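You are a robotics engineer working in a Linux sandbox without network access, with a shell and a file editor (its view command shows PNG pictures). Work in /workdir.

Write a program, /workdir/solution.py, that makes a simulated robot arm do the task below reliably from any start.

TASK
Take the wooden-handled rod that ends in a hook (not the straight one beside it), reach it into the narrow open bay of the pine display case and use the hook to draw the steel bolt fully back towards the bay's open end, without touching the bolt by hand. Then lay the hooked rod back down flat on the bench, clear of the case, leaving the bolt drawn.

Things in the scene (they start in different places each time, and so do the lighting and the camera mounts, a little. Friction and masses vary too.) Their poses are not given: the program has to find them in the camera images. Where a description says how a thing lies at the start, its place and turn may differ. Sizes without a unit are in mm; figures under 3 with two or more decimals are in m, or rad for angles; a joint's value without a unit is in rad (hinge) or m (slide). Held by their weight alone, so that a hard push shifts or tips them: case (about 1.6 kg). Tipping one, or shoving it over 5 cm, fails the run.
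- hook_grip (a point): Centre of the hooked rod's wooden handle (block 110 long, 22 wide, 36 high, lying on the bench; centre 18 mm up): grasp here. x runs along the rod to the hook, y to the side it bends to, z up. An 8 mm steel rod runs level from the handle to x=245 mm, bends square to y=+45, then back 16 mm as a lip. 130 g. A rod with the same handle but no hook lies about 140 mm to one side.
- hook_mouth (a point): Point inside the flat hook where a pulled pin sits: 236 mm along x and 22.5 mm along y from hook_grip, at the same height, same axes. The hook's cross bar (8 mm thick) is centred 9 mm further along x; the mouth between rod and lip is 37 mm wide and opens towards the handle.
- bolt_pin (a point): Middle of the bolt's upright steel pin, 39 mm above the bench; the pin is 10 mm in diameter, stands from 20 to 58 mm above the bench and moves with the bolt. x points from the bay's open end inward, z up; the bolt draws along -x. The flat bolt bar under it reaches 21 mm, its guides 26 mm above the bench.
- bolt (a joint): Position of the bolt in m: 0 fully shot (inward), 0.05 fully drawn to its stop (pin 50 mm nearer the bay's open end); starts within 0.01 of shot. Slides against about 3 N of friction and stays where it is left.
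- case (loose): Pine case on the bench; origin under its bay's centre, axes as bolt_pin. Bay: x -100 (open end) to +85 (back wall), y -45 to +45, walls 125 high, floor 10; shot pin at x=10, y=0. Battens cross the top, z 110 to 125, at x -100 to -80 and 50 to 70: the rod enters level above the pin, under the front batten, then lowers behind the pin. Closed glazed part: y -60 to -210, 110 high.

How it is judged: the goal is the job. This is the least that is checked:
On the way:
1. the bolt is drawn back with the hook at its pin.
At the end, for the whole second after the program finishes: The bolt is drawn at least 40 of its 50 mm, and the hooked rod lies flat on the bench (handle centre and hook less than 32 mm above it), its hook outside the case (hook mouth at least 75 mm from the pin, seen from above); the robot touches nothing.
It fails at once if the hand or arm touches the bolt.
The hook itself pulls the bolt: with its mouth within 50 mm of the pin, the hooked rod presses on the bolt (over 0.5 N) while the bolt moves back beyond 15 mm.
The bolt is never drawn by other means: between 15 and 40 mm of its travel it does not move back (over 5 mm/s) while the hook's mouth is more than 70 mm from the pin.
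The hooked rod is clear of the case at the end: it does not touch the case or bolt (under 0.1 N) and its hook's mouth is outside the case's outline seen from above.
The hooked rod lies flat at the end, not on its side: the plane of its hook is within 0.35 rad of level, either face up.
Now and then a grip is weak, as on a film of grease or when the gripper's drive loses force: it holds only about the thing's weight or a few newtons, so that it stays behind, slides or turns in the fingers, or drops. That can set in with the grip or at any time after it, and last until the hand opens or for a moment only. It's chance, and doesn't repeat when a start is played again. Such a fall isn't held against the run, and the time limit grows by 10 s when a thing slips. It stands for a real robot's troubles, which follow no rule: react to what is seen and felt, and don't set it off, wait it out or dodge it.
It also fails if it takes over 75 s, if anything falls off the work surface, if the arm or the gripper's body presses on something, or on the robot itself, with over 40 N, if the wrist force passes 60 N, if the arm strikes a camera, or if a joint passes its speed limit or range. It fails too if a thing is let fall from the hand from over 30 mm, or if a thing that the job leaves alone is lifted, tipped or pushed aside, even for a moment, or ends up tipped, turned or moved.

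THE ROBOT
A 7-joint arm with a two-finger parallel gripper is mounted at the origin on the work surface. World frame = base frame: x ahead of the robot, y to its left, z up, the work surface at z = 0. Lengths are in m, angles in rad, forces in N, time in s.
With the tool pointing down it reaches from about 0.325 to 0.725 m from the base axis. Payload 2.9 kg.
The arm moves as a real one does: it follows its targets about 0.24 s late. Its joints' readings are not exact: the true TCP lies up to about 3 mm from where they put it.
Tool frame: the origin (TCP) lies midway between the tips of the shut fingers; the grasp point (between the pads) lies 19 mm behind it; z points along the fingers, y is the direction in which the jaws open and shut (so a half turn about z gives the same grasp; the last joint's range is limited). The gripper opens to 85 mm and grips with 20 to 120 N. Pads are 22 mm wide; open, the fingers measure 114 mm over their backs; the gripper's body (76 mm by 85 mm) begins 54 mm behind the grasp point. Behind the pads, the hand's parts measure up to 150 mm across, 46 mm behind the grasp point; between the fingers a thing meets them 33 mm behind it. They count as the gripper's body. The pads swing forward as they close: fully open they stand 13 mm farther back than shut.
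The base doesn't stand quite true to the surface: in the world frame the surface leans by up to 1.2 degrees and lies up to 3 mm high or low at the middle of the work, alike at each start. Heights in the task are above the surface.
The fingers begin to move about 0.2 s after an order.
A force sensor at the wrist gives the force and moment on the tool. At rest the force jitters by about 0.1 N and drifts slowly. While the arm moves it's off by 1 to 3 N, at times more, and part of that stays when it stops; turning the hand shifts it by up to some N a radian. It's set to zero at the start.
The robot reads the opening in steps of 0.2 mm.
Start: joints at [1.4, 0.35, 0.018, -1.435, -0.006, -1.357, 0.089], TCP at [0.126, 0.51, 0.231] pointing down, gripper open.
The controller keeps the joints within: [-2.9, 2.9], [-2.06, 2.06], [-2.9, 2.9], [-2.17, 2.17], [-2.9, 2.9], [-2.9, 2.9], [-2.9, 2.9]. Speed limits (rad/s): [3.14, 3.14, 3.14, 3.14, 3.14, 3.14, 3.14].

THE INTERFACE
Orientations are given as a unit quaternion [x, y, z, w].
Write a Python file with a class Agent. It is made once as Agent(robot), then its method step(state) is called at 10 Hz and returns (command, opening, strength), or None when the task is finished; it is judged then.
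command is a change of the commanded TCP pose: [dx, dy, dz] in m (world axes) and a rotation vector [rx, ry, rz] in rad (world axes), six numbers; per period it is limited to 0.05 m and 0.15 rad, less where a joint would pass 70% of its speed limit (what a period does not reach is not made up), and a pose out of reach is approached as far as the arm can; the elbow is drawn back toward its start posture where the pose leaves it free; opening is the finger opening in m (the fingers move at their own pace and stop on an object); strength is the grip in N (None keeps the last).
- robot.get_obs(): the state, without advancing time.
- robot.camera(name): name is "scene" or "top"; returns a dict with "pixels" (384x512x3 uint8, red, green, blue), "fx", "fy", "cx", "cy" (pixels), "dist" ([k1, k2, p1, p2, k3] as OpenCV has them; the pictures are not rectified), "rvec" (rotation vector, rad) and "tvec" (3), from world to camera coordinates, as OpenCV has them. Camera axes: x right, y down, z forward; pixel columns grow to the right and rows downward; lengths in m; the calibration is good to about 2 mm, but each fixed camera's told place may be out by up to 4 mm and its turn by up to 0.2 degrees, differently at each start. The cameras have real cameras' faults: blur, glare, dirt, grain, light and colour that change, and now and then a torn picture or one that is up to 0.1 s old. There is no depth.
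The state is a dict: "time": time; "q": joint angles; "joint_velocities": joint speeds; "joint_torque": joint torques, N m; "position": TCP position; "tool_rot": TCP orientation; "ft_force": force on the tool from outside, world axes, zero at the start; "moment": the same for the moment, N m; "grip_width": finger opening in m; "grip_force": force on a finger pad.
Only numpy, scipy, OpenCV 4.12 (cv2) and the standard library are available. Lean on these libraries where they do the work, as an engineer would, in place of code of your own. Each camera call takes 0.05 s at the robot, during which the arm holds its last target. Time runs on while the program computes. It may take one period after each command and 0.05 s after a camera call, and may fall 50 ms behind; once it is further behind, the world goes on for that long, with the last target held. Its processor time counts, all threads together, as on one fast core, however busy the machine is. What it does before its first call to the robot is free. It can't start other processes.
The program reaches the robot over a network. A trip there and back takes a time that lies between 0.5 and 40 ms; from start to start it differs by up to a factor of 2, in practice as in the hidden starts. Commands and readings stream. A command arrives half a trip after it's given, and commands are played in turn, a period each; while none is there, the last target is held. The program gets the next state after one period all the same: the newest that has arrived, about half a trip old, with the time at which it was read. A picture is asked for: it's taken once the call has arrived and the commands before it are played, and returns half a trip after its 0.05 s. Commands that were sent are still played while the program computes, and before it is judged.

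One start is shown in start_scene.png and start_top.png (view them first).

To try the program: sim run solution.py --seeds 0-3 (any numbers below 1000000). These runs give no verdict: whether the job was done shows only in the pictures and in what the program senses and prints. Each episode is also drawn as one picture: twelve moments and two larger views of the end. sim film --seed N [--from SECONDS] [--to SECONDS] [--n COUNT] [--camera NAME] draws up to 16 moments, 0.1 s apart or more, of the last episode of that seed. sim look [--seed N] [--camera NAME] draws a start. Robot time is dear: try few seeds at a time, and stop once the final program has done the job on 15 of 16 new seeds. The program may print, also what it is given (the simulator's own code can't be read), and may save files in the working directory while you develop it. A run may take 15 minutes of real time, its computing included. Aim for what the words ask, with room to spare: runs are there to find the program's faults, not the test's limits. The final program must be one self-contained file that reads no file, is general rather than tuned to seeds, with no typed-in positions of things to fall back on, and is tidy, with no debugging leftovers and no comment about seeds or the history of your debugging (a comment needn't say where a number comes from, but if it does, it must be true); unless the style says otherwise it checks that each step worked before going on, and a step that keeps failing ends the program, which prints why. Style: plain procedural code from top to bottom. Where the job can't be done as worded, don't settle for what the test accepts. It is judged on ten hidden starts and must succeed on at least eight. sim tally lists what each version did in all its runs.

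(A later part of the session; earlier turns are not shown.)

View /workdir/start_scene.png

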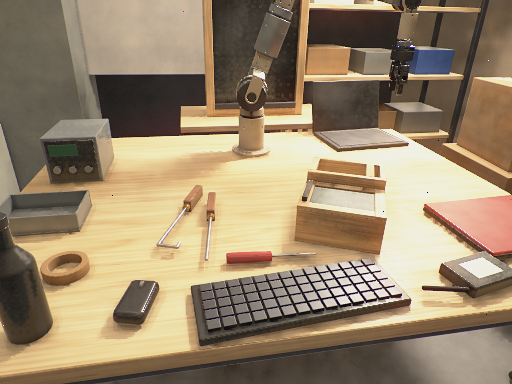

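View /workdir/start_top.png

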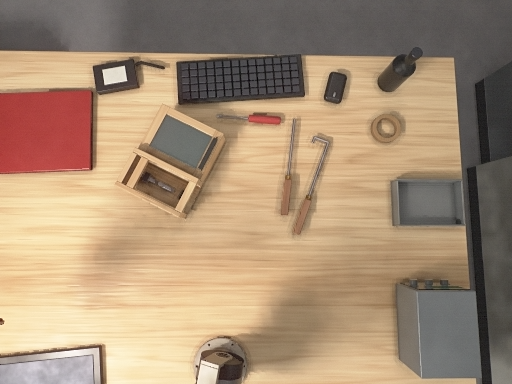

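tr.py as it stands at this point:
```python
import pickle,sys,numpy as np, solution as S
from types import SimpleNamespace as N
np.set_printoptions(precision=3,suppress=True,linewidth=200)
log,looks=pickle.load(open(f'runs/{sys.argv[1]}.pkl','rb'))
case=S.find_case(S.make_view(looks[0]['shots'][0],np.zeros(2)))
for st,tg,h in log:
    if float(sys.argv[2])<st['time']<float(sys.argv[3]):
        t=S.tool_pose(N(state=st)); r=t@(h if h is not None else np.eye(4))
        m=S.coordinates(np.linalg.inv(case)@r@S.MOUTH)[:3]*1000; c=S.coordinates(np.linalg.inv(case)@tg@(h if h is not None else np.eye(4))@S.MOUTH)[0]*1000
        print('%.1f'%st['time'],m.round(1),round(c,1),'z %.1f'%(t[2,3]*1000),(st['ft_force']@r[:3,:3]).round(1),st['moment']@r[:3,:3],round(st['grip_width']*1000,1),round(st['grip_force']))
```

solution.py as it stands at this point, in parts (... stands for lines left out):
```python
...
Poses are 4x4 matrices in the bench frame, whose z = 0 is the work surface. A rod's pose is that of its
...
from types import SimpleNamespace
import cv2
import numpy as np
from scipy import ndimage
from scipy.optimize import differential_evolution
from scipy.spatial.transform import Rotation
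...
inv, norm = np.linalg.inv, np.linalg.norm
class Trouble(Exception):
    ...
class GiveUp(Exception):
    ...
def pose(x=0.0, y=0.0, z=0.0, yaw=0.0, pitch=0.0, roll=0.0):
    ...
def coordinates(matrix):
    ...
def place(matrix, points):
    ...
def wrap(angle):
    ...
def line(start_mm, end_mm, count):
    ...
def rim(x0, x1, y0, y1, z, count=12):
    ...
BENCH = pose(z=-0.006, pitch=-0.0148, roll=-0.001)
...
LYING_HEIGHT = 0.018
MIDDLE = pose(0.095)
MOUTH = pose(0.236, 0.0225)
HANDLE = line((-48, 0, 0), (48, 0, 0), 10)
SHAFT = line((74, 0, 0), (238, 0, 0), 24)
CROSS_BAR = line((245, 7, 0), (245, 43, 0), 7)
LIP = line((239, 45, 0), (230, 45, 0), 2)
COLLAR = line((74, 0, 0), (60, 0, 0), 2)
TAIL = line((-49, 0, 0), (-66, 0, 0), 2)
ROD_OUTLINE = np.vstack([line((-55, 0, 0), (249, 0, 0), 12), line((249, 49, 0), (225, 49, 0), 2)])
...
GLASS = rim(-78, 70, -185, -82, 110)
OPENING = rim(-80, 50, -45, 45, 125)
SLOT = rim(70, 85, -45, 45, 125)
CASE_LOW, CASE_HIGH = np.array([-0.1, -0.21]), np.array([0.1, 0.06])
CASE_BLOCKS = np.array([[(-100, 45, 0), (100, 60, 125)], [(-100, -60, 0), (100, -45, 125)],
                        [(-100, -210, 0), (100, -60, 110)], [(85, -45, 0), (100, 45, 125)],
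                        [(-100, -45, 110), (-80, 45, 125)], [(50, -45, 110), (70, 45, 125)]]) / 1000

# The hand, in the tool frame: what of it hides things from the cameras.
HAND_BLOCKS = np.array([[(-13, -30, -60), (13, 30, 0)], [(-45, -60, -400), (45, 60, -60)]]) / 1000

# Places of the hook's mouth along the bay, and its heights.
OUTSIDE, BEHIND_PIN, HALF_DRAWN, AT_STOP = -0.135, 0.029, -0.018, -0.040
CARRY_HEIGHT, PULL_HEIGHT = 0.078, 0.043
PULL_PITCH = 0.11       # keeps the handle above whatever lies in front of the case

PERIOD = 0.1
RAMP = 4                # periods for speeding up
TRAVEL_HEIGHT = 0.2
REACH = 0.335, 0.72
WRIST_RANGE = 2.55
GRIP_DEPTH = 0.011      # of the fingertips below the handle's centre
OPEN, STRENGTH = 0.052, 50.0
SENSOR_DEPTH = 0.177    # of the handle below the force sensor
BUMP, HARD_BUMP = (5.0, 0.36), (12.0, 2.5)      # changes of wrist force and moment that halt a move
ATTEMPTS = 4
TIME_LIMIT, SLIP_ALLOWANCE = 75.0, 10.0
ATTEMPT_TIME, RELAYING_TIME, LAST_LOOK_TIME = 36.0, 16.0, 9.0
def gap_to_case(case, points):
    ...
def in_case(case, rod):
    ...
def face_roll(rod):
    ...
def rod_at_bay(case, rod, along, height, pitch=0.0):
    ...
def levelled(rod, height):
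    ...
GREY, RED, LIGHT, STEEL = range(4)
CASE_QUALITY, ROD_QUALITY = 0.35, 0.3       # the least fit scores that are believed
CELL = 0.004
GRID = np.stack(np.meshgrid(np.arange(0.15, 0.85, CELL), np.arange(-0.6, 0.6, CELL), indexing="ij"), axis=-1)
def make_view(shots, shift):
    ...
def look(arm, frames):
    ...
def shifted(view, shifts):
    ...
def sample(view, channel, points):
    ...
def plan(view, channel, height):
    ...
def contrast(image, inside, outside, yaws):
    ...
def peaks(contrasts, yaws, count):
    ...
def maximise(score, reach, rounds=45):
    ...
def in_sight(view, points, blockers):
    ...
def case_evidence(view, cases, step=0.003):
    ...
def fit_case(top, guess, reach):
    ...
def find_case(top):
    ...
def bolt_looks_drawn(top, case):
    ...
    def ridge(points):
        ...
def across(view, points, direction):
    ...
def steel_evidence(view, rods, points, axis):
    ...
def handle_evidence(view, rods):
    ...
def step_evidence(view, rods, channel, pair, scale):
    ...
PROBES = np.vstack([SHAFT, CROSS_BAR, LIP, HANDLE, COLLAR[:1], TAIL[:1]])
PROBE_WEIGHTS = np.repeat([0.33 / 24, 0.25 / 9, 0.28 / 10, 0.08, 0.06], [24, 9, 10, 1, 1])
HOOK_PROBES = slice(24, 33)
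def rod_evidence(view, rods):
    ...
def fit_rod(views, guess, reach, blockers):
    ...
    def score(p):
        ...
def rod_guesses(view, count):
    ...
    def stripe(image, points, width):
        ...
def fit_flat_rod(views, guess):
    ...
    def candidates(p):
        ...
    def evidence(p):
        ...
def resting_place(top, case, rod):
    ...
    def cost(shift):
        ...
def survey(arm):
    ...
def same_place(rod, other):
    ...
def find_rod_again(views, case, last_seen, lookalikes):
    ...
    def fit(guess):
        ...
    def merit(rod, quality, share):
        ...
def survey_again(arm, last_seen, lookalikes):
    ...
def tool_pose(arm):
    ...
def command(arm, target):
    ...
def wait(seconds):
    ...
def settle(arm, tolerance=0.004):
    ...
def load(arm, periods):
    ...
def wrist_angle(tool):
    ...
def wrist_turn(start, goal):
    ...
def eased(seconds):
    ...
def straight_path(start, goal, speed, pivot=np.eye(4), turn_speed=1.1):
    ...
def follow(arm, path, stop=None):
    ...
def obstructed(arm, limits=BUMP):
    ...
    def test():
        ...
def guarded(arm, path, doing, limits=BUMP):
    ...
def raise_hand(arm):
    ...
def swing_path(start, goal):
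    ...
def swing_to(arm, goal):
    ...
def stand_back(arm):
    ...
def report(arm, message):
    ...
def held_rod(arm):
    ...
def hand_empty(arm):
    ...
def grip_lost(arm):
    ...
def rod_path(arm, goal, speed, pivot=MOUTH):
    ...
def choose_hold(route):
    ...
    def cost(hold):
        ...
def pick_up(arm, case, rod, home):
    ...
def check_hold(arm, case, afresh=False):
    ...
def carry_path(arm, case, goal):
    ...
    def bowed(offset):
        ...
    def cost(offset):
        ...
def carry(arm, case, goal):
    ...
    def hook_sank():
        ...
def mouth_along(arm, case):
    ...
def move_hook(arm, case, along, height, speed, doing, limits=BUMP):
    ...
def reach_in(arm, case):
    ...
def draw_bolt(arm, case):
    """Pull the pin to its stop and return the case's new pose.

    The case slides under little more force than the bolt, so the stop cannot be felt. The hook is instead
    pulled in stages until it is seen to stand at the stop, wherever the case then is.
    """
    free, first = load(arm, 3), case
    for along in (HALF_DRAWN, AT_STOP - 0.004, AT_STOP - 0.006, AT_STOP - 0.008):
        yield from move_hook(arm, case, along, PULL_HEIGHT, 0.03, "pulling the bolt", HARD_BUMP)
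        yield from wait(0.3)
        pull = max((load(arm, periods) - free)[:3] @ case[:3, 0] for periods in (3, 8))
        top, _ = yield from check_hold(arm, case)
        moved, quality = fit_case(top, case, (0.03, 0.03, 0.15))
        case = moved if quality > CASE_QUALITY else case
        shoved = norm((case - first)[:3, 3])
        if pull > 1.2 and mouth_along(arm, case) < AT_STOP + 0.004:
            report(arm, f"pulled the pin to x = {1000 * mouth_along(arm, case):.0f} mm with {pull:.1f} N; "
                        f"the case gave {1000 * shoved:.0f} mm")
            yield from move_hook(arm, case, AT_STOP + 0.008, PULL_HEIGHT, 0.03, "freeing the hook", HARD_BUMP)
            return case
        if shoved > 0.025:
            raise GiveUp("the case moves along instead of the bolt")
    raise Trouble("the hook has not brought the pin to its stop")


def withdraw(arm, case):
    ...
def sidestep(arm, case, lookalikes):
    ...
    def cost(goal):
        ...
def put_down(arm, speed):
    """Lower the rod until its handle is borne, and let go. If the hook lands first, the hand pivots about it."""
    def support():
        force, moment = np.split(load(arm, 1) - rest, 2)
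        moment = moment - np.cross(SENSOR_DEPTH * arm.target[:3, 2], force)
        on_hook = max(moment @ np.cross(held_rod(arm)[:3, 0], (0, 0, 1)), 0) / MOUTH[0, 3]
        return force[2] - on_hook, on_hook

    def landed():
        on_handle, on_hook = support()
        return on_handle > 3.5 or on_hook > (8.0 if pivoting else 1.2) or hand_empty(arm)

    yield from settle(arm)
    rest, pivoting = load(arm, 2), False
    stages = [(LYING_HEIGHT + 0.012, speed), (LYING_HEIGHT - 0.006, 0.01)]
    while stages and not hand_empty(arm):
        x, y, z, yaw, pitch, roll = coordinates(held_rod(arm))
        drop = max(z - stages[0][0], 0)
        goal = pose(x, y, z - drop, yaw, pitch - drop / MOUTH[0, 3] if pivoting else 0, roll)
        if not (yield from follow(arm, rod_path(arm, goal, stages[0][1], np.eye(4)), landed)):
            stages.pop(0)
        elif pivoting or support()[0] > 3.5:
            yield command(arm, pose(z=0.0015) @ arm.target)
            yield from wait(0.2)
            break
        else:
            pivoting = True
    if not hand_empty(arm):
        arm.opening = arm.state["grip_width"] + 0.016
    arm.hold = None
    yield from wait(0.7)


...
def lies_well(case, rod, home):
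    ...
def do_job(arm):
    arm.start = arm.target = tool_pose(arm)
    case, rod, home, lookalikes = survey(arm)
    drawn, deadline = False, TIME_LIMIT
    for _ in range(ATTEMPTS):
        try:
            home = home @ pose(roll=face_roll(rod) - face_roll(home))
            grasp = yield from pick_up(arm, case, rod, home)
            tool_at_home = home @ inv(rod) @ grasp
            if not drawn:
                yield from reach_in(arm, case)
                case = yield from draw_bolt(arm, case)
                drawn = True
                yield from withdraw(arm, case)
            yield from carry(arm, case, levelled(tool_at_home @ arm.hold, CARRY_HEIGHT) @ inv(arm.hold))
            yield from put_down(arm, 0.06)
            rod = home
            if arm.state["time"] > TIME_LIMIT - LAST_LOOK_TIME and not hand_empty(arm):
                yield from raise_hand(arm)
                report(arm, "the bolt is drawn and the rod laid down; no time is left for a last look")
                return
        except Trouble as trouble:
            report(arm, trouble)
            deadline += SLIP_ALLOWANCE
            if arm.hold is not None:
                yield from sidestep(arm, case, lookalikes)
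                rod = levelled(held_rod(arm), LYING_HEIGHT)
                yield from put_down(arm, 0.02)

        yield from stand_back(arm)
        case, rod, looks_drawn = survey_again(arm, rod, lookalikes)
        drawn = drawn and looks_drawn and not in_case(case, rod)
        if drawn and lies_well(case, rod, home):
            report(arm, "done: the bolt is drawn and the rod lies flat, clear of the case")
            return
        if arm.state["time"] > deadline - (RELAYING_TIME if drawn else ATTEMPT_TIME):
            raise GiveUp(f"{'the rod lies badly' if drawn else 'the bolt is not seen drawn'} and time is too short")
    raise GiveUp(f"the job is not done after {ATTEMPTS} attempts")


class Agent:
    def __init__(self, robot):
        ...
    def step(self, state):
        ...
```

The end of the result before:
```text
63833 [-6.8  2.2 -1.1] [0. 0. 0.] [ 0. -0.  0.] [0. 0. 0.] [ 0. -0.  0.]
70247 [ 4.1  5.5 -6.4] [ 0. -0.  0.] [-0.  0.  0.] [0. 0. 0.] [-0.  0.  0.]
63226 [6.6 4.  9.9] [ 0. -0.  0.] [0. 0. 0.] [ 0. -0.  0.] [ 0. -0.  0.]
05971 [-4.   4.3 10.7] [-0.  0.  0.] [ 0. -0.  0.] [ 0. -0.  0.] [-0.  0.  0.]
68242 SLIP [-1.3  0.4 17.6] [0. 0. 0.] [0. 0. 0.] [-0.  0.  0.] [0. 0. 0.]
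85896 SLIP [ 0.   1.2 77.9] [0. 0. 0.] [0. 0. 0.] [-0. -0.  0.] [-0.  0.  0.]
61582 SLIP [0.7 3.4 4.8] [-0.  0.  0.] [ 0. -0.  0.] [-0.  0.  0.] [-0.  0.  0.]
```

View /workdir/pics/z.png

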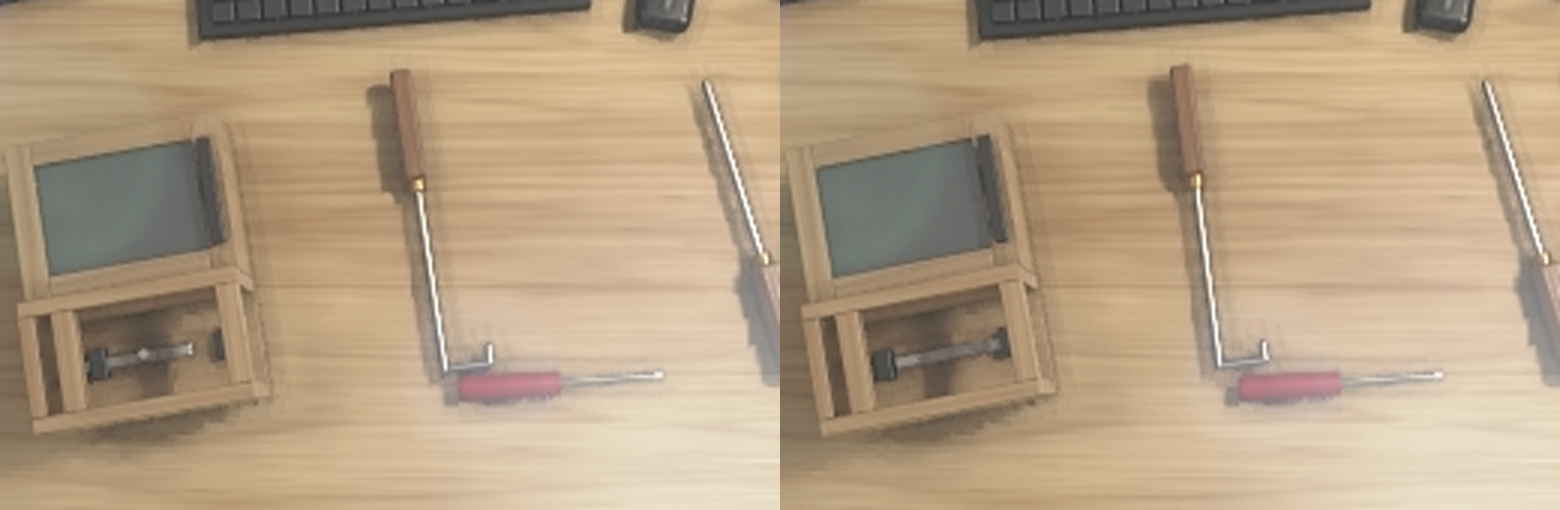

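```bash
cd /workdir; awk 'length>120' solution.py; md5sum solution.py; sim run solution.py --seeds 300-303 | grep -v printed:
```

```text
843481a26ea73da9f6a077c8d0a353d5  solution.py
seed 300: ran (45.74 s, 1.55 s of it while the program computed)
  peaks (forces smoothed over 0.04 s; joint_speed as a share of its limit): {'wrist_N': 25.51, 'joint_speed': 0.38}
    26.0 s: pulled the pin to x = -40 mm with 3.2 N; the case gave 4 mm
    43.6 s: done: the bolt is drawn and the rod lies flat, clear of the case
seed 301: ran (46.6 s, 1.5 s of it while the program computed)
  peaks (forces smoothed over 0.04 s; joint_speed as a share of its limit): {'wrist_N': 14.88, 'joint_speed': 0.42}
    26.8 s: pulled the pin to x = -42 mm with 3.2 N; the case gave 2 mm
    44.5 s: done: the bolt is drawn and the rod lies flat, clear of the case
seed 302: ran (45.62 s, 1.39 s of it while the program computed)
  peaks (forces smoothed over 0.04 s; joint_speed as a share of its limit): {'wrist_N': 7.85, 'joint_speed': 0.63}
    25.9 s: pulled the pin to x = -38 mm with 3.9 N; the case gave 6 mm
    43.5 s: done: the bolt is drawn and the rod lies flat, clear of the case
seed 303: ran (46.88 s, 1.72 s of it while the program computed)
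  peaks (forces smoothed over 0.04 s; joint_speed as a share of its limit): {'wrist_N': 11.35, 'joint_speed': 0.33}
    26.5 s: pulled the pin to x = -39 mm with 3.3 N; the case gave 6 mm
    44.7 s: done: the bolt is drawn and the rod lies flat, clear of the case
seed 300 drawn, picture: /workdir/pics/film_90_300.png
seed 301 drawn, picture: /workdir/pics/film_90_301.png
seed 302 drawn, picture: /workdir/pics/film_90_302.png
seed 303 drawn, picture: /workdir/pics/film_90_303.png
4 run
```

```bash
cd /workdir; sim run solution.py --seeds 304-309 | grep -v -e printed: -e drawn,
```

```text
seed 304: ran (32.77 s, 1.7 s of it while the program computed)
  peaks (forces smoothed over 0.04 s; joint_speed as a share of its limit): {'wrist_N': 7.44, 'joint_speed': 0.3}
    30.7 s: giving up: the case moves along instead of the bolt
seed 305: ran (61.43 s, 1.57 s of it while the program computed)
  peaks (forces smoothed over 0.04 s; joint_speed as a share of its limit): {'wrist_N': 30.52, 'joint_speed': 0.25}
    10.1 s: lost the grip while lifting the rod
    42.7 s: pulled the pin to x = -40 mm with 4.0 N; the case gave 4 mm
    59.3 s: done: the bolt is drawn and the rod lies flat, clear of the case
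seed 306: ran (62.69 s, 1.62 s of it while the program computed)
  peaks (forces smoothed over 0.04 s; joint_speed as a share of its limit): {'wrist_N': 13.93, 'joint_speed': 0.36}
    10.3 s: lost the grip while lifting the rod
    42.6 s: pulled the pin to x = -38 mm with 3.2 N; the case gave 6 mm
    60.5 s: done: the bolt is drawn and the rod lies flat, clear of the case
seed 307: ran (47.3 s, 1.52 s of it while the program computed)
  peaks (forces smoothed over 0.04 s; joint_speed as a share of its limit): {'wrist_N': 14.83, 'joint_speed': 0.41}
    26.5 s: pulled the pin to x = -40 mm with 3.2 N; the case gave 4 mm
    45.1 s: done: the bolt is drawn and the rod lies flat, clear of the case
seed 308: ran (46.67 s, 1.71 s of it while the program computed)
  peaks (forces smoothed over 0.04 s; joint_speed as a share of its limit): {'wrist_N': 22.72, 'joint_speed': 0.36}
    25.9 s: pulled the pin to x = -40 mm with 3.9 N; the case gave 4 mm
    44.5 s: done: the bolt is drawn and the rod lies flat, clear of the case
seed 309: ran (44.51 s, 1.26 s of it while the program computed)
  peaks (forces smoothed over 0.04 s; joint_speed as a share of its limit): {'wrist_N': 7.42, 'joint_speed': 0.25}
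    25.6 s: pulled the pin to x = -39 mm with 3.4 N; the case gave 5 mm
    42.5 s: done: the bolt is drawn and the rod lies flat, clear of the case
6 run
```

```bash
cd /workdir; cat solution.py devtail.py > dev.py; sim run dev.py --seeds 304 | tee /tmp/o; n=$(grep -o 'log [0-9]*' /tmp/o | cut -c5-); python3 tr.py $n 20 31 | awk 'NR%2'; python3 - $n <<'E'
import pickle,sys,cv2,numpy as np
l=pickle.load(open(f'runs/{sys.argv[1]}.pkl','rb'))[1]
f=lambda k:cv2.resize(np.mean([x['pixels'] for x in k['shots'][0]],0).astype('u1')[90:230,90:240,::-1],None,fx=3.2,fy=3.2,interpolation=2)
l=(l+l[-1:]*6)[:6]
cv2.imwrite('pics/z.png',np.vstack([np.hstack([f(k) for k in l[i:i+3]]) for i in(0,3)]))
E
```

View /workdir/pics/z.png

```text
seed 304: ran (45.43 s, 1.57 s of it while the program computed)
  peaks (forces smoothed over 0.04 s; joint_speed as a share of its limit): {'wrist_N': 31.79, 'joint_speed': 0.3}
  printed:
      rod 14.7 0.6 0.8 [ 6.3 -1.7 -2.4  2.  -2.6 -0. ]
      rod 20.1 0.39 0.45 [-1.8  1.2 -1.4  1.5 29.3 -0. ]
      rod 20.1 0.38 0.45 [-2.6  1.5 -1.7  1.9 19.6  0. ]
      rod 23.6 0.47 0.5 [-4.9 -2.   0.6  1.9 15.4 -0. ]
      rod 23.6 0.46 0.5 [-3.  -1.2 -0.1  1.3 14.4  0. ]
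      case 0.72 [-0.2 -0.   0.  -1.8  0.   0. ]
      rod 26.2 0.41 0.53 [-5.3 -4.   1.   0.2 13.4 -0. ]
      rod 26.2 0.39 0.53 [-3.  -2.8  0.5  1.9 16.2 -0. ]
      case 0.76 [-7.6 -0.   0.  38.8  0.   0. ]
    26.2 s: pulled the pin to x = -36 mm with 3.7 N; the case gave 8 mm
      rod 31.1 0.59 0.8 [-4.1  2.4 -1.  -2.  10.3 -0. ]
      rod 31.1 0.58 0.8 [-3.   2.4 -0.9 -1.8 14.5 -0. ]
      rod 43.1 0.75 1.0 [ 0.4  1.7  1.7  5.1 10.3  0. ]
    43.1 s: done: the bolt is drawn and the rod lies flat, clear of the case
    log 54672 43.1417
seed 304 drawn, picture: /workdir/pics/film_97_304.png
1 run
20.1 [33.6 -0.5 43.5] 32.9 z 58.6 [ 0.  -0.2 -1.1] [ 0.01  -0.033  0.007] 21.2 50
20.9 [33.5  0.3 42.9] 29.3 z 58.2 [-0.1 -0.2 -1.2] [ 0.007 -0.041  0.001] 21.2 50
21.1 [32.6  1.  42.6] 23.5 z 57.8 [-0.2 -0.1 -1.2] [ 0.01  -0.039  0.001] 21.2 50
21.2 [29.6  0.3 43. ] 17.8 z 58.2 [ 0.5 -0.6 -1.4] [-0.002 -0.055  0.007] 21.2 50
21.4 [23.4 -0.2 43.2] 12.1 z 58.5 [ 0.1 -0.  -1.2] [ 0.012 -0.037  0.002] 21.2 50
21.6 [17.4 -0.4 43.2] 6.4 z 58.6 [ 0.1  0.4 -0.9] [ 0.006 -0.043 -0.   ] 21.2 50
21.9 [11.6 -0.5 43.2] 0.6 z 58.6 [-0.2 -0.2 -1.3] [ 0.007 -0.043  0.004] 21.2 50
22.1 [ 8.7 -0.5 43.2] -5.1 z 58.4 [ 0.7  0.2 -1. ] [ 0.048 -0.181  0.002] 21.2 50
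22.2 [ 4.3 -0.5 43.2] -10.8 z 58.4 [ 3.  -0.1 -1.3] [ 0.038 -0.583 -0.035] 21.2 50
22.4 [-4.3 -0.5 43.1] -15.9 z 58.6 [ 2.5  0.2 -1.7] [ 0.047 -0.597 -0.01 ] 21.2 50
22.6 [-11.1  -0.5  43. ] -18.0 z 58.7 [ 2.7 -0.6 -0.7] [ 0.03  -0.601 -0.019] 21.2 50
22.9 [-15.6  -0.5  43. ] -18.0 z 58.7 [ 2.5  0.3 -0.9] [ 0.015 -0.591 -0.043] 21.2 50
23.1 [-17.4  -0.4  43. ] -18.0 z 58.7 [ 2.5 -0.1 -0.8] [-0.009 -0.585 -0.075] 21.2 50
23.2 [-17.8  -0.4  43. ] -18.0 z 58.7 [ 2.5 -0.3 -0.9] [-0.027 -0.578 -0.09 ] 21.2 50
23.4 [-18.2  -0.4  42.9] -18.0 z 58.7 [ 2.3 -0.2 -0.9] [-0.027 -0.581 -0.097] 21.2 50
24.3 [-18.5  -0.1  42.9] -20.2 z 58.8 [ 0.2 -0.2 -1.2] [-0.003 -0.159 -0.02 ] 21.2 50
24.5 [-18.5   0.2  42.7] -25.3 z 58.7 [ 0.1 -0.4 -1.2] [-0.008 -0.134 -0.032] 21.2 50
24.7 [-18.8   0.1  43. ] -31.1 z 58.4 [ 3.  -0.  -1.6] [ 0.035 -0.517 -0.005] 21.2 50
24.9 [-24.6   0.1  42.9] -36.9 z 58.5 [ 2.3 -0.  -1.5] [ 0.057 -0.556  0.018] 21.2 50
25.1 [-31.2   0.   42.9] -42.0 z 58.6 [ 2.3  0.1 -1.4] [ 0.058 -0.539  0.016] 21.2 50
25.3 [-36.9  -0.2  42.9] -44.2 z 58.5 [ 3.7 -0.2 -1.7] [ 0.052 -0.698  0.005] 21.2 50
25.5 [-41.1  -1.   42.9] -44.2 z 58.6 [ 3.9 -0.1 -1.2] [ 0.019 -0.716 -0.049] 21.2 50
25.7 [-43.3  -1.   43. ] -44.2 z 58.8 [ 3.7 -0.5 -1.3] [-0.067 -0.688 -0.157] 21.2 50
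25.9 [-43.6  -0.6  43. ] -44.2 z 58.7 [ 3.6 -0.8 -1.1] [-0.091 -0.729 -0.183] 21.2 50
26.1 [-43.9  -0.5  43. ] -44.2 z 58.7 [ 3.8 -1.  -0.9] [-0.125 -0.77  -0.227] 21.2 50
26.9 [-44.2  -0.4  42.9] -42.5 z 58.7 [ 3.9 -1.  -1.1] [-0.134 -0.81  -0.244] 21.2 50
27.1 [-44.4  -0.5  43. ] -40.3 z 58.8 [ 3.7 -0.8 -1.2] [-0.104 -0.777 -0.222] 21.2 50
27.3 [-44.4  -0.7  43.1] -39.7 z 58.9 [ 0.9 -0.3 -1.3] [-0.01  -0.177 -0.03 ] 21.2 50
27.5 [-43.1  -1.3  42.9] -39.7 z 58.9 [ 0.1 -0.3 -1.5] [-0.003 -0.047  0.002] 21.2 50
27.7 [-41.9  -1.5  42.9] -39.7 z 58.7 [ 0.1 -0.1 -1.2] [ 0.007 -0.04   0.002] 21.2 50
27.9 [-41.4  -1.6  42.9] -39.7 z 58.7 [-0.2 -0.3 -1.2] [ 0.006 -0.043  0.006] 21.2 50
28.1 [-41.2  -0.8  43.6] -39.7 z 59.1 [-0.3 -0.1 -1.4] [ 0.003 -0.04   0.004] 21.2 50
28.3 [-38.   -0.4  48.6] -39.7 z 59.6 [-0.3 -0.6 -1.4] [-0.001 -0.029  0.   ] 21.2 50
28.5 [-36.4  -0.3  57.7] -39.7 z 60.8 [-0.2 -1.  -1.2] [-0.008 -0.021  0.003] 21.2 50
28.7 [-41.   -0.9  67.2] -41.3 z 62.7 [-0.1  0.3 -1.5] [-0.001  0.024 -0.001] 21.2 50
28.9 [-41.7  -1.5  74.5] -49.4 z 65.4 [ 0.2 -0.3 -1.8] [-0.004  0.033 -0.001] 21.2 50
29.1 [-43.2  -1.6  77.7] -62.3 z 67.2 [ 0.1  0.1 -1.4] [0.001 0.044 0.001] 21.2 50
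29.3 [-50.8  -2.7  80.7] -75.1 z 70.5 [ 0.2  0.5 -0.8] [ 0.004  0.05  -0.001] 21.2 50
29.5 [-61.7  -2.6  79.5] -88.0 z 68.9 [-0.4 -0.9 -1.9] [ 0.002  0.048 -0.003] 21.2 50
29.7 [-75.7  -3.   78.4] -100.9 z 67.5 [-0.2 -0.  -2.6] [0.007 0.055 0.002] 21.2 50
29.9 [-89.7  -3.6  78.1] -113.7 z 67.1 [-0.8 -0.5 -0.9] [0.003 0.056 0.001] 21.2 50
30.1 [-103.    -4.2   78.2] -126.6 z 67.0 [-0.2 -0.5 -1. ] [ 0.007  0.057 -0.002] 21.2 50
30.3 [-115.5   -4.9   78.4] -137.8 z 66.9 [ 0.1 -0.4 -1.1] [0.007 0.059 0.002] 21.2 50
30.5 [-127.8   -5.    78.1] -142.7 z 67.0 [-0.6 -0.4 -1. ] [ 0.002  0.05  -0.001] 21.2 50
30.7 [-138.2   -5.    77.9] -142.7 z 67.0 [-0.6  0.1 -1.3] [ 0.035  0.114 -0.001] 21.2 50
30.9 [-141.4   -5.2   78. ] -142.7 z 67.0 [-0.1 -0.5 -1.3] [0.007 0.063 0.003] 21.2 50
```

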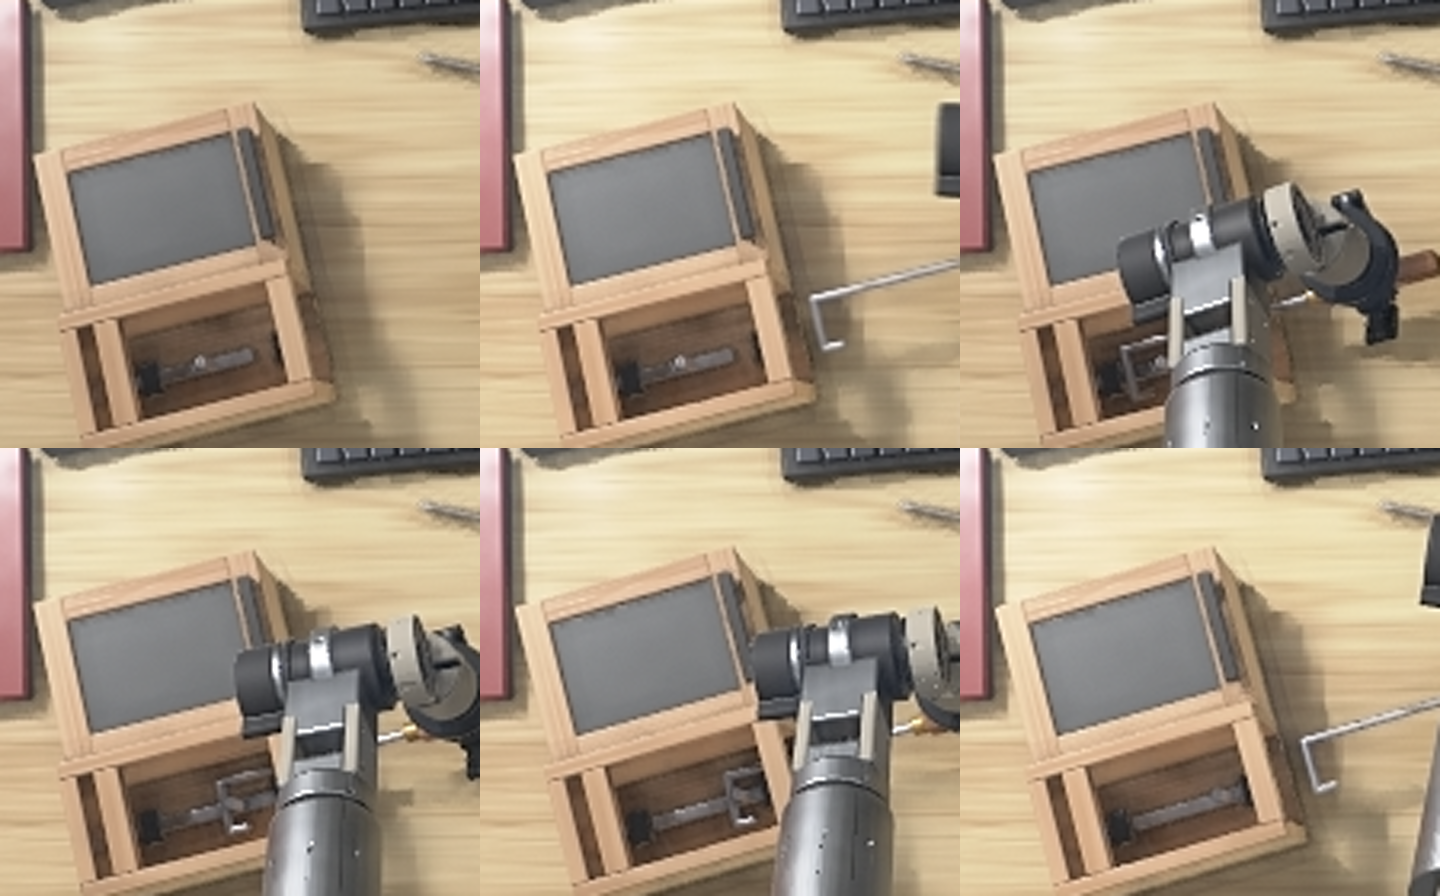

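```bash
cd /workdir; python3 tr.py 54672 33 37.5 | tail -22;  python3 tr.py 54672 9 11
```

```text
35.3 [-572.3  -22.9   72.7] -572.4 z 61.3 [-0.5  1.1 -1.4] [-0.001  0.083  0.006] 21.2 50
35.4 [-572.7  -23.5   70.3] -572.4 z 58.0 [-0.6  0.9 -0.9] [0.005 0.057 0.005] 21.2 50
35.5 [-572.6  -23.3   64.2] -572.4 z 52.2 [-0.9  0.8 -0.9] [0.    0.082 0.013] 21.2 50
35.6 [-572.5  -23.1   57.3] -572.4 z 45.7 [-0.8  1.3 -1.5] [-0.001  0.078  0.013] 21.2 50
35.7 [-572.4  -22.9   50.6] -572.4 z 39.3 [-1.1  1.1 -1.2] [-0.002  0.079  0.012] 21.2 50
35.8 [-572.3  -22.7   44.3] -572.4 z 33.2 [-0.4  1.  -1.4] [0.    0.081 0.009] 21.2 50
35.9 [-572.3  -22.6   39. ] -572.4 z 28.0 [-1.   1.1 -1.7] [-0.003  0.078  0.007] 21.2 50
36.0 [-572.3  -22.6   35. ] -572.4 z 24.1 [-0.3  0.6 -1.4] [0.008 0.075 0.006] 21.2 50
36.1 [-572.3  -22.5   32.4] -572.4 z 21.5 [-0.7  0.7 -1.5] [0.001 0.079 0.011] 21.2 50
36.2 [-572.3  -22.6   31. ] -572.4 z 20.0 [-0.6  0.7 -1.5] [-0.004  0.073  0.01 ] 21.2 50
36.3 [-572.3  -22.6   30. ] -572.4 z 19.1 [-0.8  0.7 -1.5] [0.    0.072 0.013] 21.2 50
36.4 [-572.3  -22.6   29.1] -572.4 z 18.2 [-0.9  0.6 -1.2] [0.001 0.075 0.005] 21.2 50
36.5 [-572.3  -22.7   28.3] -572.4 z 17.4 [-0.9  0.7 -1.3] [-0.001  0.076  0.006] 21.2 50
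36.6 [-572.2  -22.6   27.2] -572.4 z 16.3 [-0.5  0.7 -1.5] [-0.002  0.077  0.004] 21.2 50
36.7 [-572.2  -22.6   26.1] -572.4 z 15.2 [-0.8  0.5 -1.5] [0.004 0.079 0.008] 21.2 50
36.8 [-572.2  -22.6   25.1] -572.4 z 14.3 [-0.6  0.6 -1.5] [0.002 0.076 0.009] 21.2 50
36.9 [-572.2  -22.6   24.2] -572.4 z 13.3 [-0.7  0.9 -1.1] [0.002 0.081 0.002] 21.2 50
37.0 [-572.2  -22.6   23.2] -572.4 z 12.3 [-0.7  0.8 -1.4] [-0.003  0.077  0.008] 21.2 50
37.1 [-572.2  -22.6   22.2] -572.4 z 11.3 [-0.3  0.9 -1.4] [ 0.003  0.073 -0.   ] 21.2 50
37.2 [-572.2  -22.6   21.2] -572.4 z 10.3 [-0.3  0.9 -1.5] [-0.007  0.077  0.007] 21.2 50
37.3 [-572.2  -22.6   20.2] -572.4 z 9.3 [-0.5  0.8 -1.4] [0.004 0.075 0.004] 21.2 50
37.4 [-572.2  -22.6   19.2] -572.4 z 8.3 [-1.6  0.8  1. ] [0.029 0.089 0.009] 21.2 50
9.1 [-601.4   10.1   10.8] -601.1 z 9.9 [-0.8 -0.6 -0.1] [ 0.003 -0.022 -0.007] 52.1 0
9.2 [-601.4   10.    10.2] -601.1 z 9.3 [-0.8 -0.6  0.1] [ 0.    -0.021 -0.009] 52.1 0
9.3 [-601.5   10.     9.9] -601.1 z 9.0 [-0.6 -0.7  0. ] [-0.001 -0.024 -0.007] 52.1 0
9.4 [-601.4   10.1    9.6] -601.1 z 8.8 [-0.7 -0.7 -0. ] [-0.001 -0.019 -0.006] 52.1 0
9.5 [-601.4   10.1    9.3] -601.1 z 8.6 [-0.6 -0.8  0. ] [ 0.002 -0.023 -0.005] 52.1 0
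9.6 [-601.4   10.2    9.1] -601.1 z 8.4 [-0.6 -0.8 -0.1] [ 0.006 -0.022 -0.009] 52.1 0
9.7 [-601.3   10.3    8.8] -601.1 z 8.2 [-0.7 -0.7  0. ] [-0.002 -0.025 -0.008] 44.8 0
9.8 [-601.3   10.3    8.5] -601.1 z 8.0 [-0.7 -0.9  0.1] [ 0.001 -0.019 -0.012] 29.9 0
9.9 [-568.2  -18.3   19.6] -567.0 z 8.1 [-1.1  0.9  1.4] [0.06  0.018 0.001] 21.2 50
10.0 [-568.   -18.5   19.5] -567.0 z 8.1 [-1.   0.8  6.3] [ 0.096  0.019 -0.039] 21.2 51
10.1 [-567.9  -18.6   19.3] -567.0 z 8.0 [-1.2  1.3  7.6] [ 0.16   0.005 -0.038] 21.2 51
10.2 [-567.7  -18.7   19.8] -567.0 z 8.4 [-0.6  0.9 -1.6] [0.002 0.053 0.001] 21.2 50
10.3 [-566.6  -17.9   22.5] -567.0 z 11.8 [-0.4  0.3 -1. ] [0.    0.082 0.003] 21.2 50
10.4 [-565.4  -16.5   27.6] -567.0 z 17.4 [-0.5  0.9 -1.9] [-0.009  0.076  0.002] 21.2 50
10.5 [-565.1  -16.5   35.6] -567.0 z 25.7 [-0.   1.  -1.4] [0.004 0.073 0.012] 21.2 50
10.6 [-566.2  -17.9   46.5] -567.0 z 35.6 [-0.7  0.6 -1. ] [-0.007  0.074  0.004] 21.2 50
10.7 [-566.3  -19.1   56.6] -567.0 z 45.2 [-0.3  1.4 -1.7] [0.    0.066 0.005] 21.2 50
10.8 [-566.5  -19.6   65.4] -567.0 z 53.7 [-0.2  1.  -1. ] [0.002 0.075 0.004] 21.2 50
10.9 [-566.6  -19.7   72. ] -567.0 z 60.2 [-1.1  0.3 -1.5] [0.01  0.081 0.01 ] 21.2 50
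11.0 [-566.8  -19.6   76.4] -567.0 z 64.5 [-0.3  1.  -1.7] [0.001 0.074 0.006] 21.2 50
```

```bash
cd /workdir; python3 - <<'E'
s=open('solution.py').read()
def rep(a,b):
    global s
    assert a in s,a; s=s.replace(a,b)
rep('''    for along in (HALF_DRAWN, AT_STOP - 0.004, AT_STOP - 0.006, AT_STOP - 0.008):
''','''    for along, tolerance in PULL_STAGES:
''')
rep('< AT_STOP + 0.004:','< AT_STOP + tolerance:')
rep('''OUTSIDE, BEHIND_PIN, HALF_DRAWN, AT_STOP = -0.135, 0.029, -0.018, -0.040
''','''OUTSIDE, BEHIND_PIN, AT_STOP = -0.135, 0.029, -0.040
''')
rep('''in front of the case

''','''in front of the case
# Where each pull aims, and how far short of the stop the mouth may then seem for the bolt to count as drawn.
PULL_STAGES = (-0.018, 0.0), (AT_STOP - 0.004, 0.006), (AT_STOP - 0.004, 0.009), (AT_STOP - 0.008, 0.009)

''')
rep('(LYING_HEIGHT - 0.006, 0.01)','(LYING_HEIGHT - 0.006, 0.007)');rep('put_down(arm, 0.06)','put_down(arm, 0.05)');rep('put_down(arm, 0.02)','put_down(arm, 0.016)')
open('solution.py','w').write(s)
E
awk 'length>120' solution.py; md5sum solution.py; sim run solution.py --seeds 400-404 | grep -v -e printed: -e drawn,
```

```text
07b3964d0ca4c6b8a3c4100002c416a0  solution.py
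seed 400: ran (45.18 s, 1.14 s of it while the program computed)
  peaks (forces smoothed over 0.04 s; joint_speed as a share of its limit): {'wrist_N': 9.41, 'joint_speed': 0.23}
    25.4 s: pulled the pin to x = -40 mm with 4.1 N; the case gave 4 mm
    43.0 s: done: the bolt is drawn and the rod lies flat, clear of the case
seed 401: ran (47.59 s, 1.01 s of it while the program computed)
  peaks (forces smoothed over 0.04 s; joint_speed as a share of its limit): {'wrist_N': 8.31, 'joint_speed': 0.3}
    26.5 s: pulled the pin to x = -40 mm with 3.0 N; the case gave 4 mm
    45.5 s: done: the bolt is drawn and the rod lies flat, clear of the case
seed 402: ran (47.21 s, 1.26 s of it while the program computed)
  peaks (forces smoothed over 0.04 s; joint_speed as a share of its limit): {'wrist_N': 13.16, 'joint_speed': 0.42}
    26.5 s: pulled the pin to x = -39 mm with 3.5 N; the case gave 5 mm
    45.0 s: done: the bolt is drawn and the rod lies flat, clear of the case
seed 403: ran (47.27 s, 1.23 s of it while the program computed)
  peaks (forces smoothed over 0.04 s; joint_speed as a share of its limit): {'wrist_N': 13.82, 'joint_speed': 0.42}
    26.5 s: pulled the pin to x = -39 mm with 3.7 N; the case gave 5 mm
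    45.2 s: done: the bolt is drawn and the rod lies flat, clear of the case
seed 404: ran (44.78 s, 1.32 s of it while the program computed)
  peaks (forces smoothed over 0.04 s; joint_speed as a share of its limit): {'wrist_N': 19.9, 'joint_speed': 0.3}
    25.1 s: pulled the pin to x = -39 mm with 3.8 N; the case gave 5 mm
    42.4 s: done: the bolt is drawn and the rod lies flat, clear of the case
5 run
```

```bash
cd /workdir; sim run solution.py --seeds 405-410 | grep -v -e printed: -e drawn,
```

```text
seed 405: ran (45.56 s, 1.61 s of it while the program computed)
  peaks (forces smoothed over 0.04 s; joint_speed as a share of its limit): {'wrist_N': 13.53, 'joint_speed': 0.49}
    25.6 s: pulled the pin to x = -39 mm with 3.1 N; the case gave 5 mm
    43.5 s: done: the bolt is drawn and the rod lies flat, clear of the case
seed 406: ran (47.93 s, 1.67 s of it while the program computed)
  peaks (forces smoothed over 0.04 s; joint_speed as a share of its limit): {'wrist_N': 11.15, 'joint_speed': 0.37}
    26.4 s: pulled the pin to x = -37 mm with 3.8 N; the case gave 7 mm
    45.8 s: done: the bolt is drawn and the rod lies flat, clear of the case
seed 407: ran (42.6 s, 1.5 s of it while the program computed)
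  peaks (forces smoothed over 0.04 s; joint_speed as a share of its limit): {'wrist_N': 5.75, 'joint_speed': 0.23}
    24.3 s: pulled the pin to x = -40 mm with 3.2 N; the case gave 4 mm
    40.5 s: done: the bolt is drawn and the rod lies flat, clear of the case
seed 408: ran (47.65 s, 1.57 s of it while the program computed)
  peaks (forces smoothed over 0.04 s; joint_speed as a share of its limit): {'wrist_N': 8.31, 'joint_speed': 0.33}
    26.5 s: pulled the pin to x = -41 mm with 3.9 N; the case gave 3 mm
    45.5 s: done: the bolt is drawn and the rod lies flat, clear of the case
seed 409: ran (68.9 s, 2.12 s of it while the program computed)
  peaks (forces smoothed over 0.04 s; joint_speed as a share of its limit): {'wrist_N': 9.71, 'joint_speed': 0.43}
    20.7 s: the rod has slipped in the fingers
    52.1 s: pulled the pin to x = -38 mm with 3.2 N; the case gave 6 mm
    67.6 s: the bolt is drawn and the rod laid down; no time is left for a last look
seed 410: ran (47.12 s, 1.7 s of it while the program computed)
  peaks (forces smoothed over 0.04 s; joint_speed as a share of its limit): {'wrist_N': 11.94, 'joint_speed': 0.45}
    26.5 s: pulled the pin to x = -39 mm with 3.2 N; the case gave 5 mm
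    44.9 s: done: the bolt is drawn and the rod lies flat, clear of the case
6 run
```

```bash
cd /workdir; sim film --seed 409 --from 14 --to 44 --n 16; sim run solution.py --seeds 411-415 | grep -v -e printed: -e drawn,
```

```text
picture: /workdir/pics/part_4_409.png
seed 411: ran (46.84 s, 2.58 s of it while the program computed)
  peaks (forces smoothed over 0.04 s; joint_speed as a share of its limit): {'wrist_N': 7.51, 'joint_speed': 0.3}
    26.6 s: pulled the pin to x = -38 mm with 3.6 N; the case gave 5 mm
    44.5 s: done: the bolt is drawn and the rod lies flat, clear of the case
seed 412: ran (48.57 s, 2.17 s of it while the program computed)
  peaks (forces smoothed over 0.04 s; joint_speed as a share of its limit): {'wrist_N': 15.79, 'joint_speed': 0.24}
    27.4 s: pulled the pin to x = -39 mm with 3.0 N; the case gave 5 mm
    46.4 s: done: the bolt is drawn and the rod lies flat, clear of the case
seed 413: ran (47.52 s, 1.8 s of it while the program computed)
  peaks (forces smoothed over 0.04 s; joint_speed as a share of its limit): {'wrist_N': 6.57, 'joint_speed': 0.26}
    26.7 s: pulled the pin to x = -39 mm with 2.8 N; the case gave 4 mm
    45.4 s: done: the bolt is drawn and the rod lies flat, clear of the case
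seed 414: ran (43.45 s, 1.9 s of it while the program computed)
  peaks (forces smoothed over 0.04 s; joint_speed as a share of its limit): {'wrist_N': 11.26, 'joint_speed': 0.37}
    24.9 s: pulled the pin to x = -38 mm with 3.1 N; the case gave 6 mm
    41.4 s: done: the bolt is drawn and the rod lies flat, clear of the case
seed 415: ran (46.86 s, 1.0 s of it while the program computed)
  peaks (forces smoothed over 0.04 s; joint_speed as a share of its limit): {'wrist_N': 7.51, 'joint_speed': 0.37}
    26.0 s: pulled the pin to x = -39 mm with 3.5 N; the case gave 5 mm
    44.8 s: done: the bolt is drawn and the rod lies flat, clear of the case
5 run
```

```bash
cd /workdir; python3 - <<'E'
import cv2,glob,numpy as np
o=[]
for s in range(400,416):
    im=cv2.imread(glob.glob(f'pics/film_*_{s}.png')[0])[755:1035,120:500].copy();cv2.putText(im,str(s),(5,20),0,.6,(255,0,0),2);o.append(im)
cv2.imwrite('pics/z.png',np.vstack([np.hstack(o[i:i+4]) for i in range(0,16,4)]))
E
sim tally | tail -30; grep -n -i -E "seed|debug|open\(|pickle" solution.py; python3 - <<'E'
import ast,re
s=open('/workdir/solution.py').read();t=ast.parse(s)
names=[n.name for n in t.body if hasattr(n,'name')]+[x.id for n in t.body if isinstance(n,ast.Assign) for y in n.targets for x in ast.walk(y) if isinstance(x,ast.Name)]
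print([n for n in names if len(re.findall(r'\b'+n+r'\b',s))<2], len(s.splitlines()))
E
```

View /workdir/pics/z.png

View /workdir/pics/part_4_409.png

```text
versions 1-10: 70 runs
version 11, dev.py: 1 runs, on seeds 1; peak wrist force 17 N, highest fall 0 mm, largest shift of a thing to be left alone 7 mm
version 12, dev.py: 1 runs, on seeds 11; peak wrist force 23 N, highest fall 0 mm, largest shift of a thing to be left alone 0 mm
version 13, dev.py: 1 runs, on seeds 11; peak wrist force 23 N, highest fall 4 mm, largest shift of a thing to be left alone 0 mm
version 14, dev.py: 1 runs, on seeds 15; peak wrist force 13 N, highest fall 0 mm, largest shift of a thing to be left alone 0 mm
version 15, dev.py: 1 runs, on seeds 12; peak wrist force 17 N, highest fall 2 mm, largest shift of a thing to be left alone 1 mm
version 16, solution.py: 4 runs, on seeds 100-103; peak wrist force 19 N, highest fall 0 mm, largest shift of a thing to be left alone 14 mm
version 17, dev.py: 1 runs, on seeds 103; peak wrist force 13 N, highest fall 0 mm, largest shift of a thing to be left alone 14 mm
version 18, dev.py: 4 runs, on seeds 103,203,213,228; peak wrist force 61 N, highest fall 0 mm, largest shift of a thing to be left alone 14 mm
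version 19, dev.py: 2 runs, on seeds 103,228; peak wrist force 12 N, highest fall 0 mm, largest shift of a thing to be left alone 0 mm
version 20, solution.py: 10 runs, on seeds 300-309; peak wrist force 30 N, highest fall 0 mm, largest shift of a thing to be left alone 0 mm
version 21, dev.py: 1 runs, on seeds 304; peak wrist force 32 N, highest fall 0 mm, largest shift of a thing to be left alone 0 mm
version 22, solution.py as it stands: 16 runs, on seeds 400-415; peak wrist force 20 N, highest fall 0 mm, largest shift of a thing to be left alone 0 mm
['Agent'] 875
```

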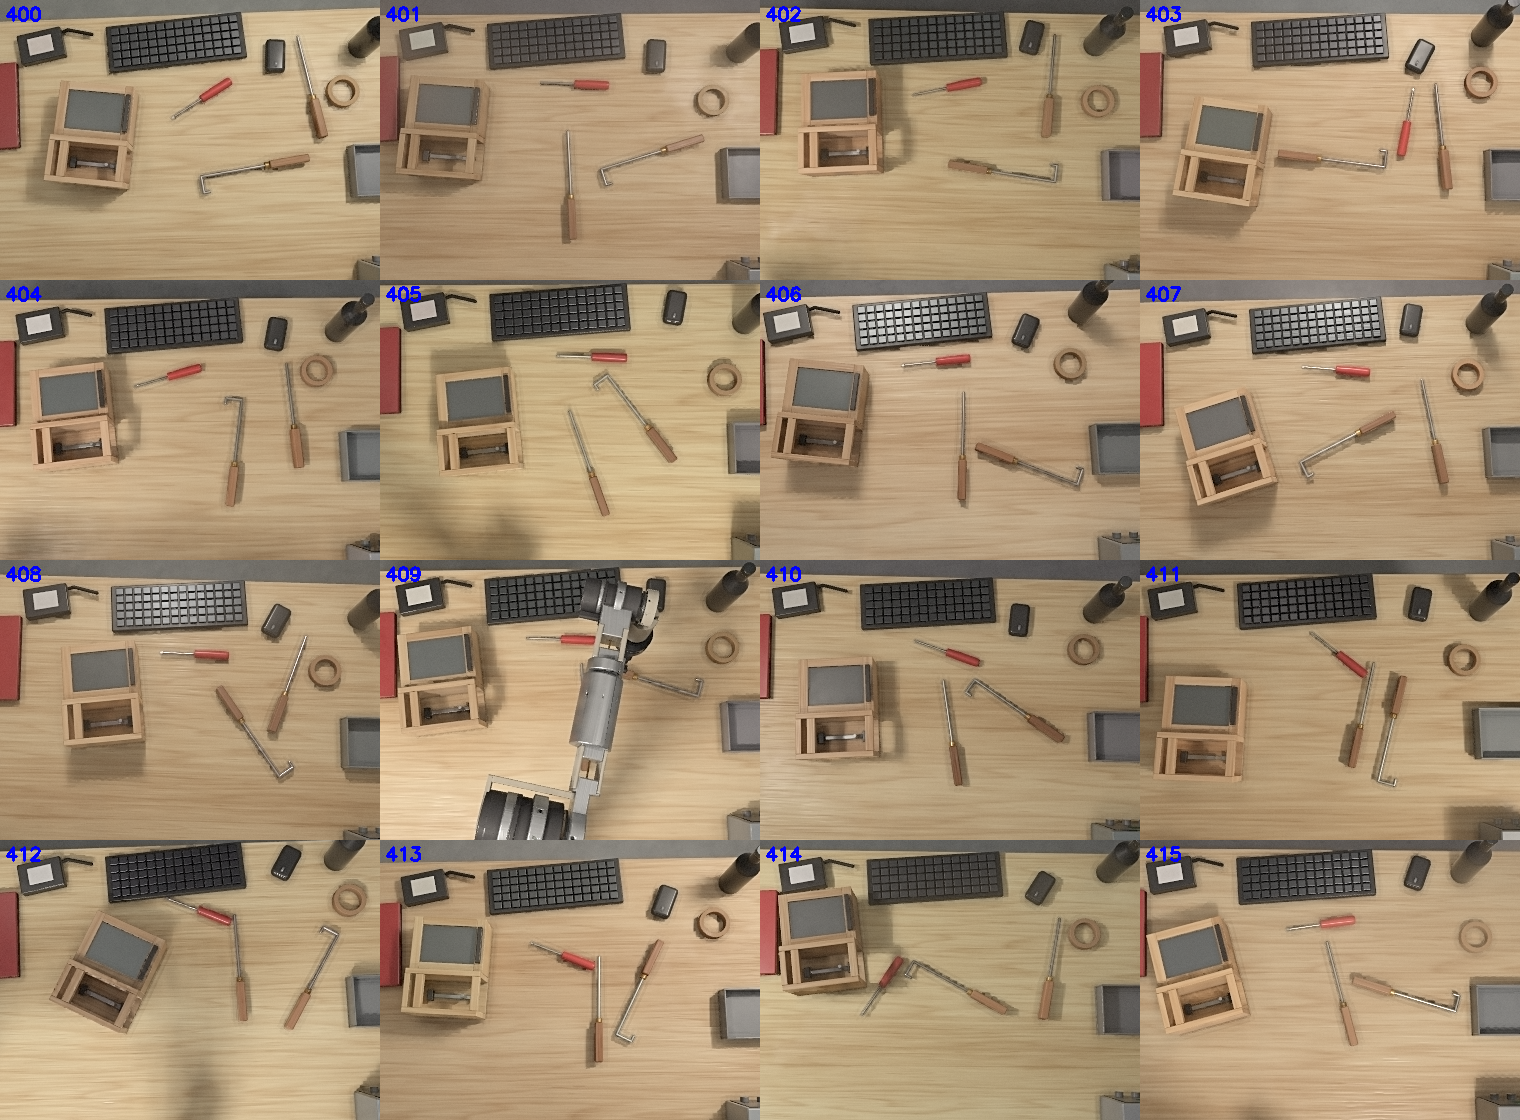

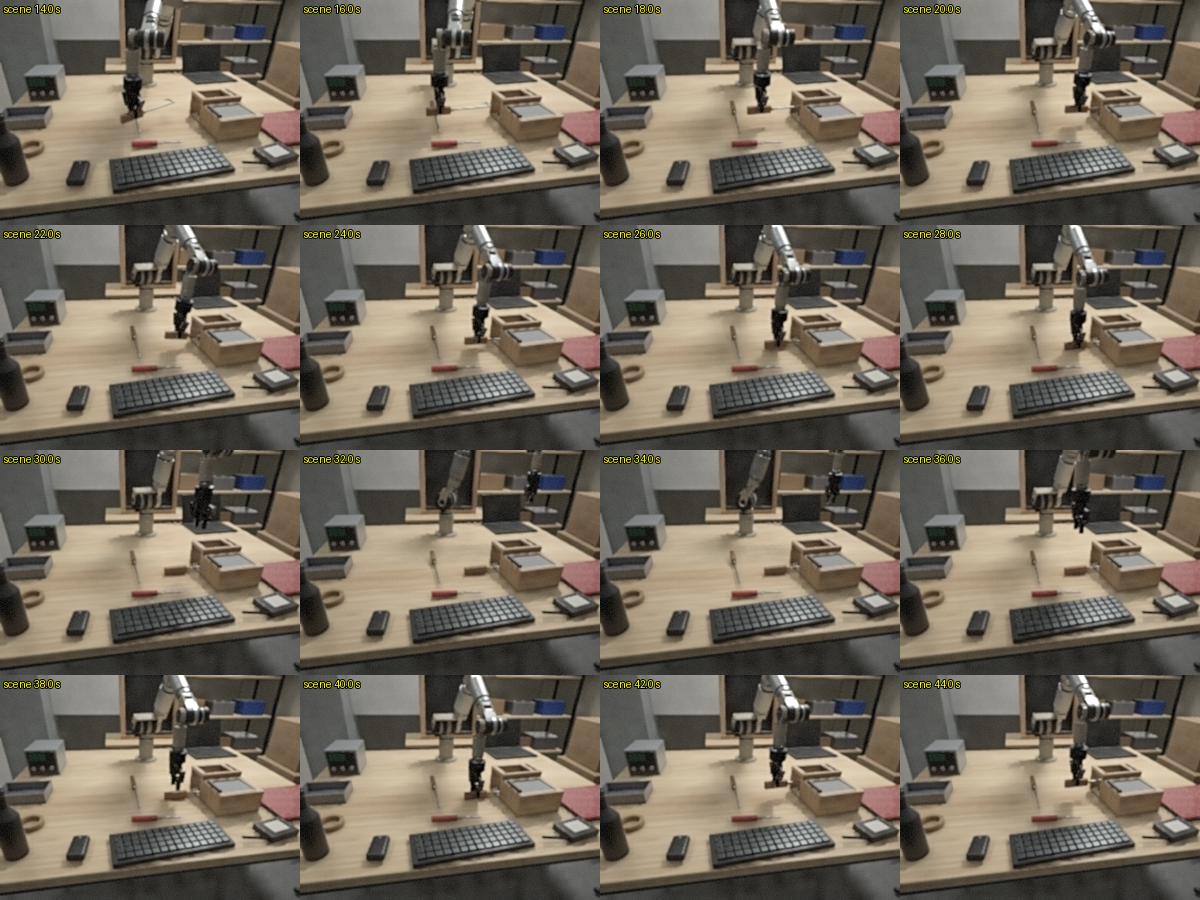

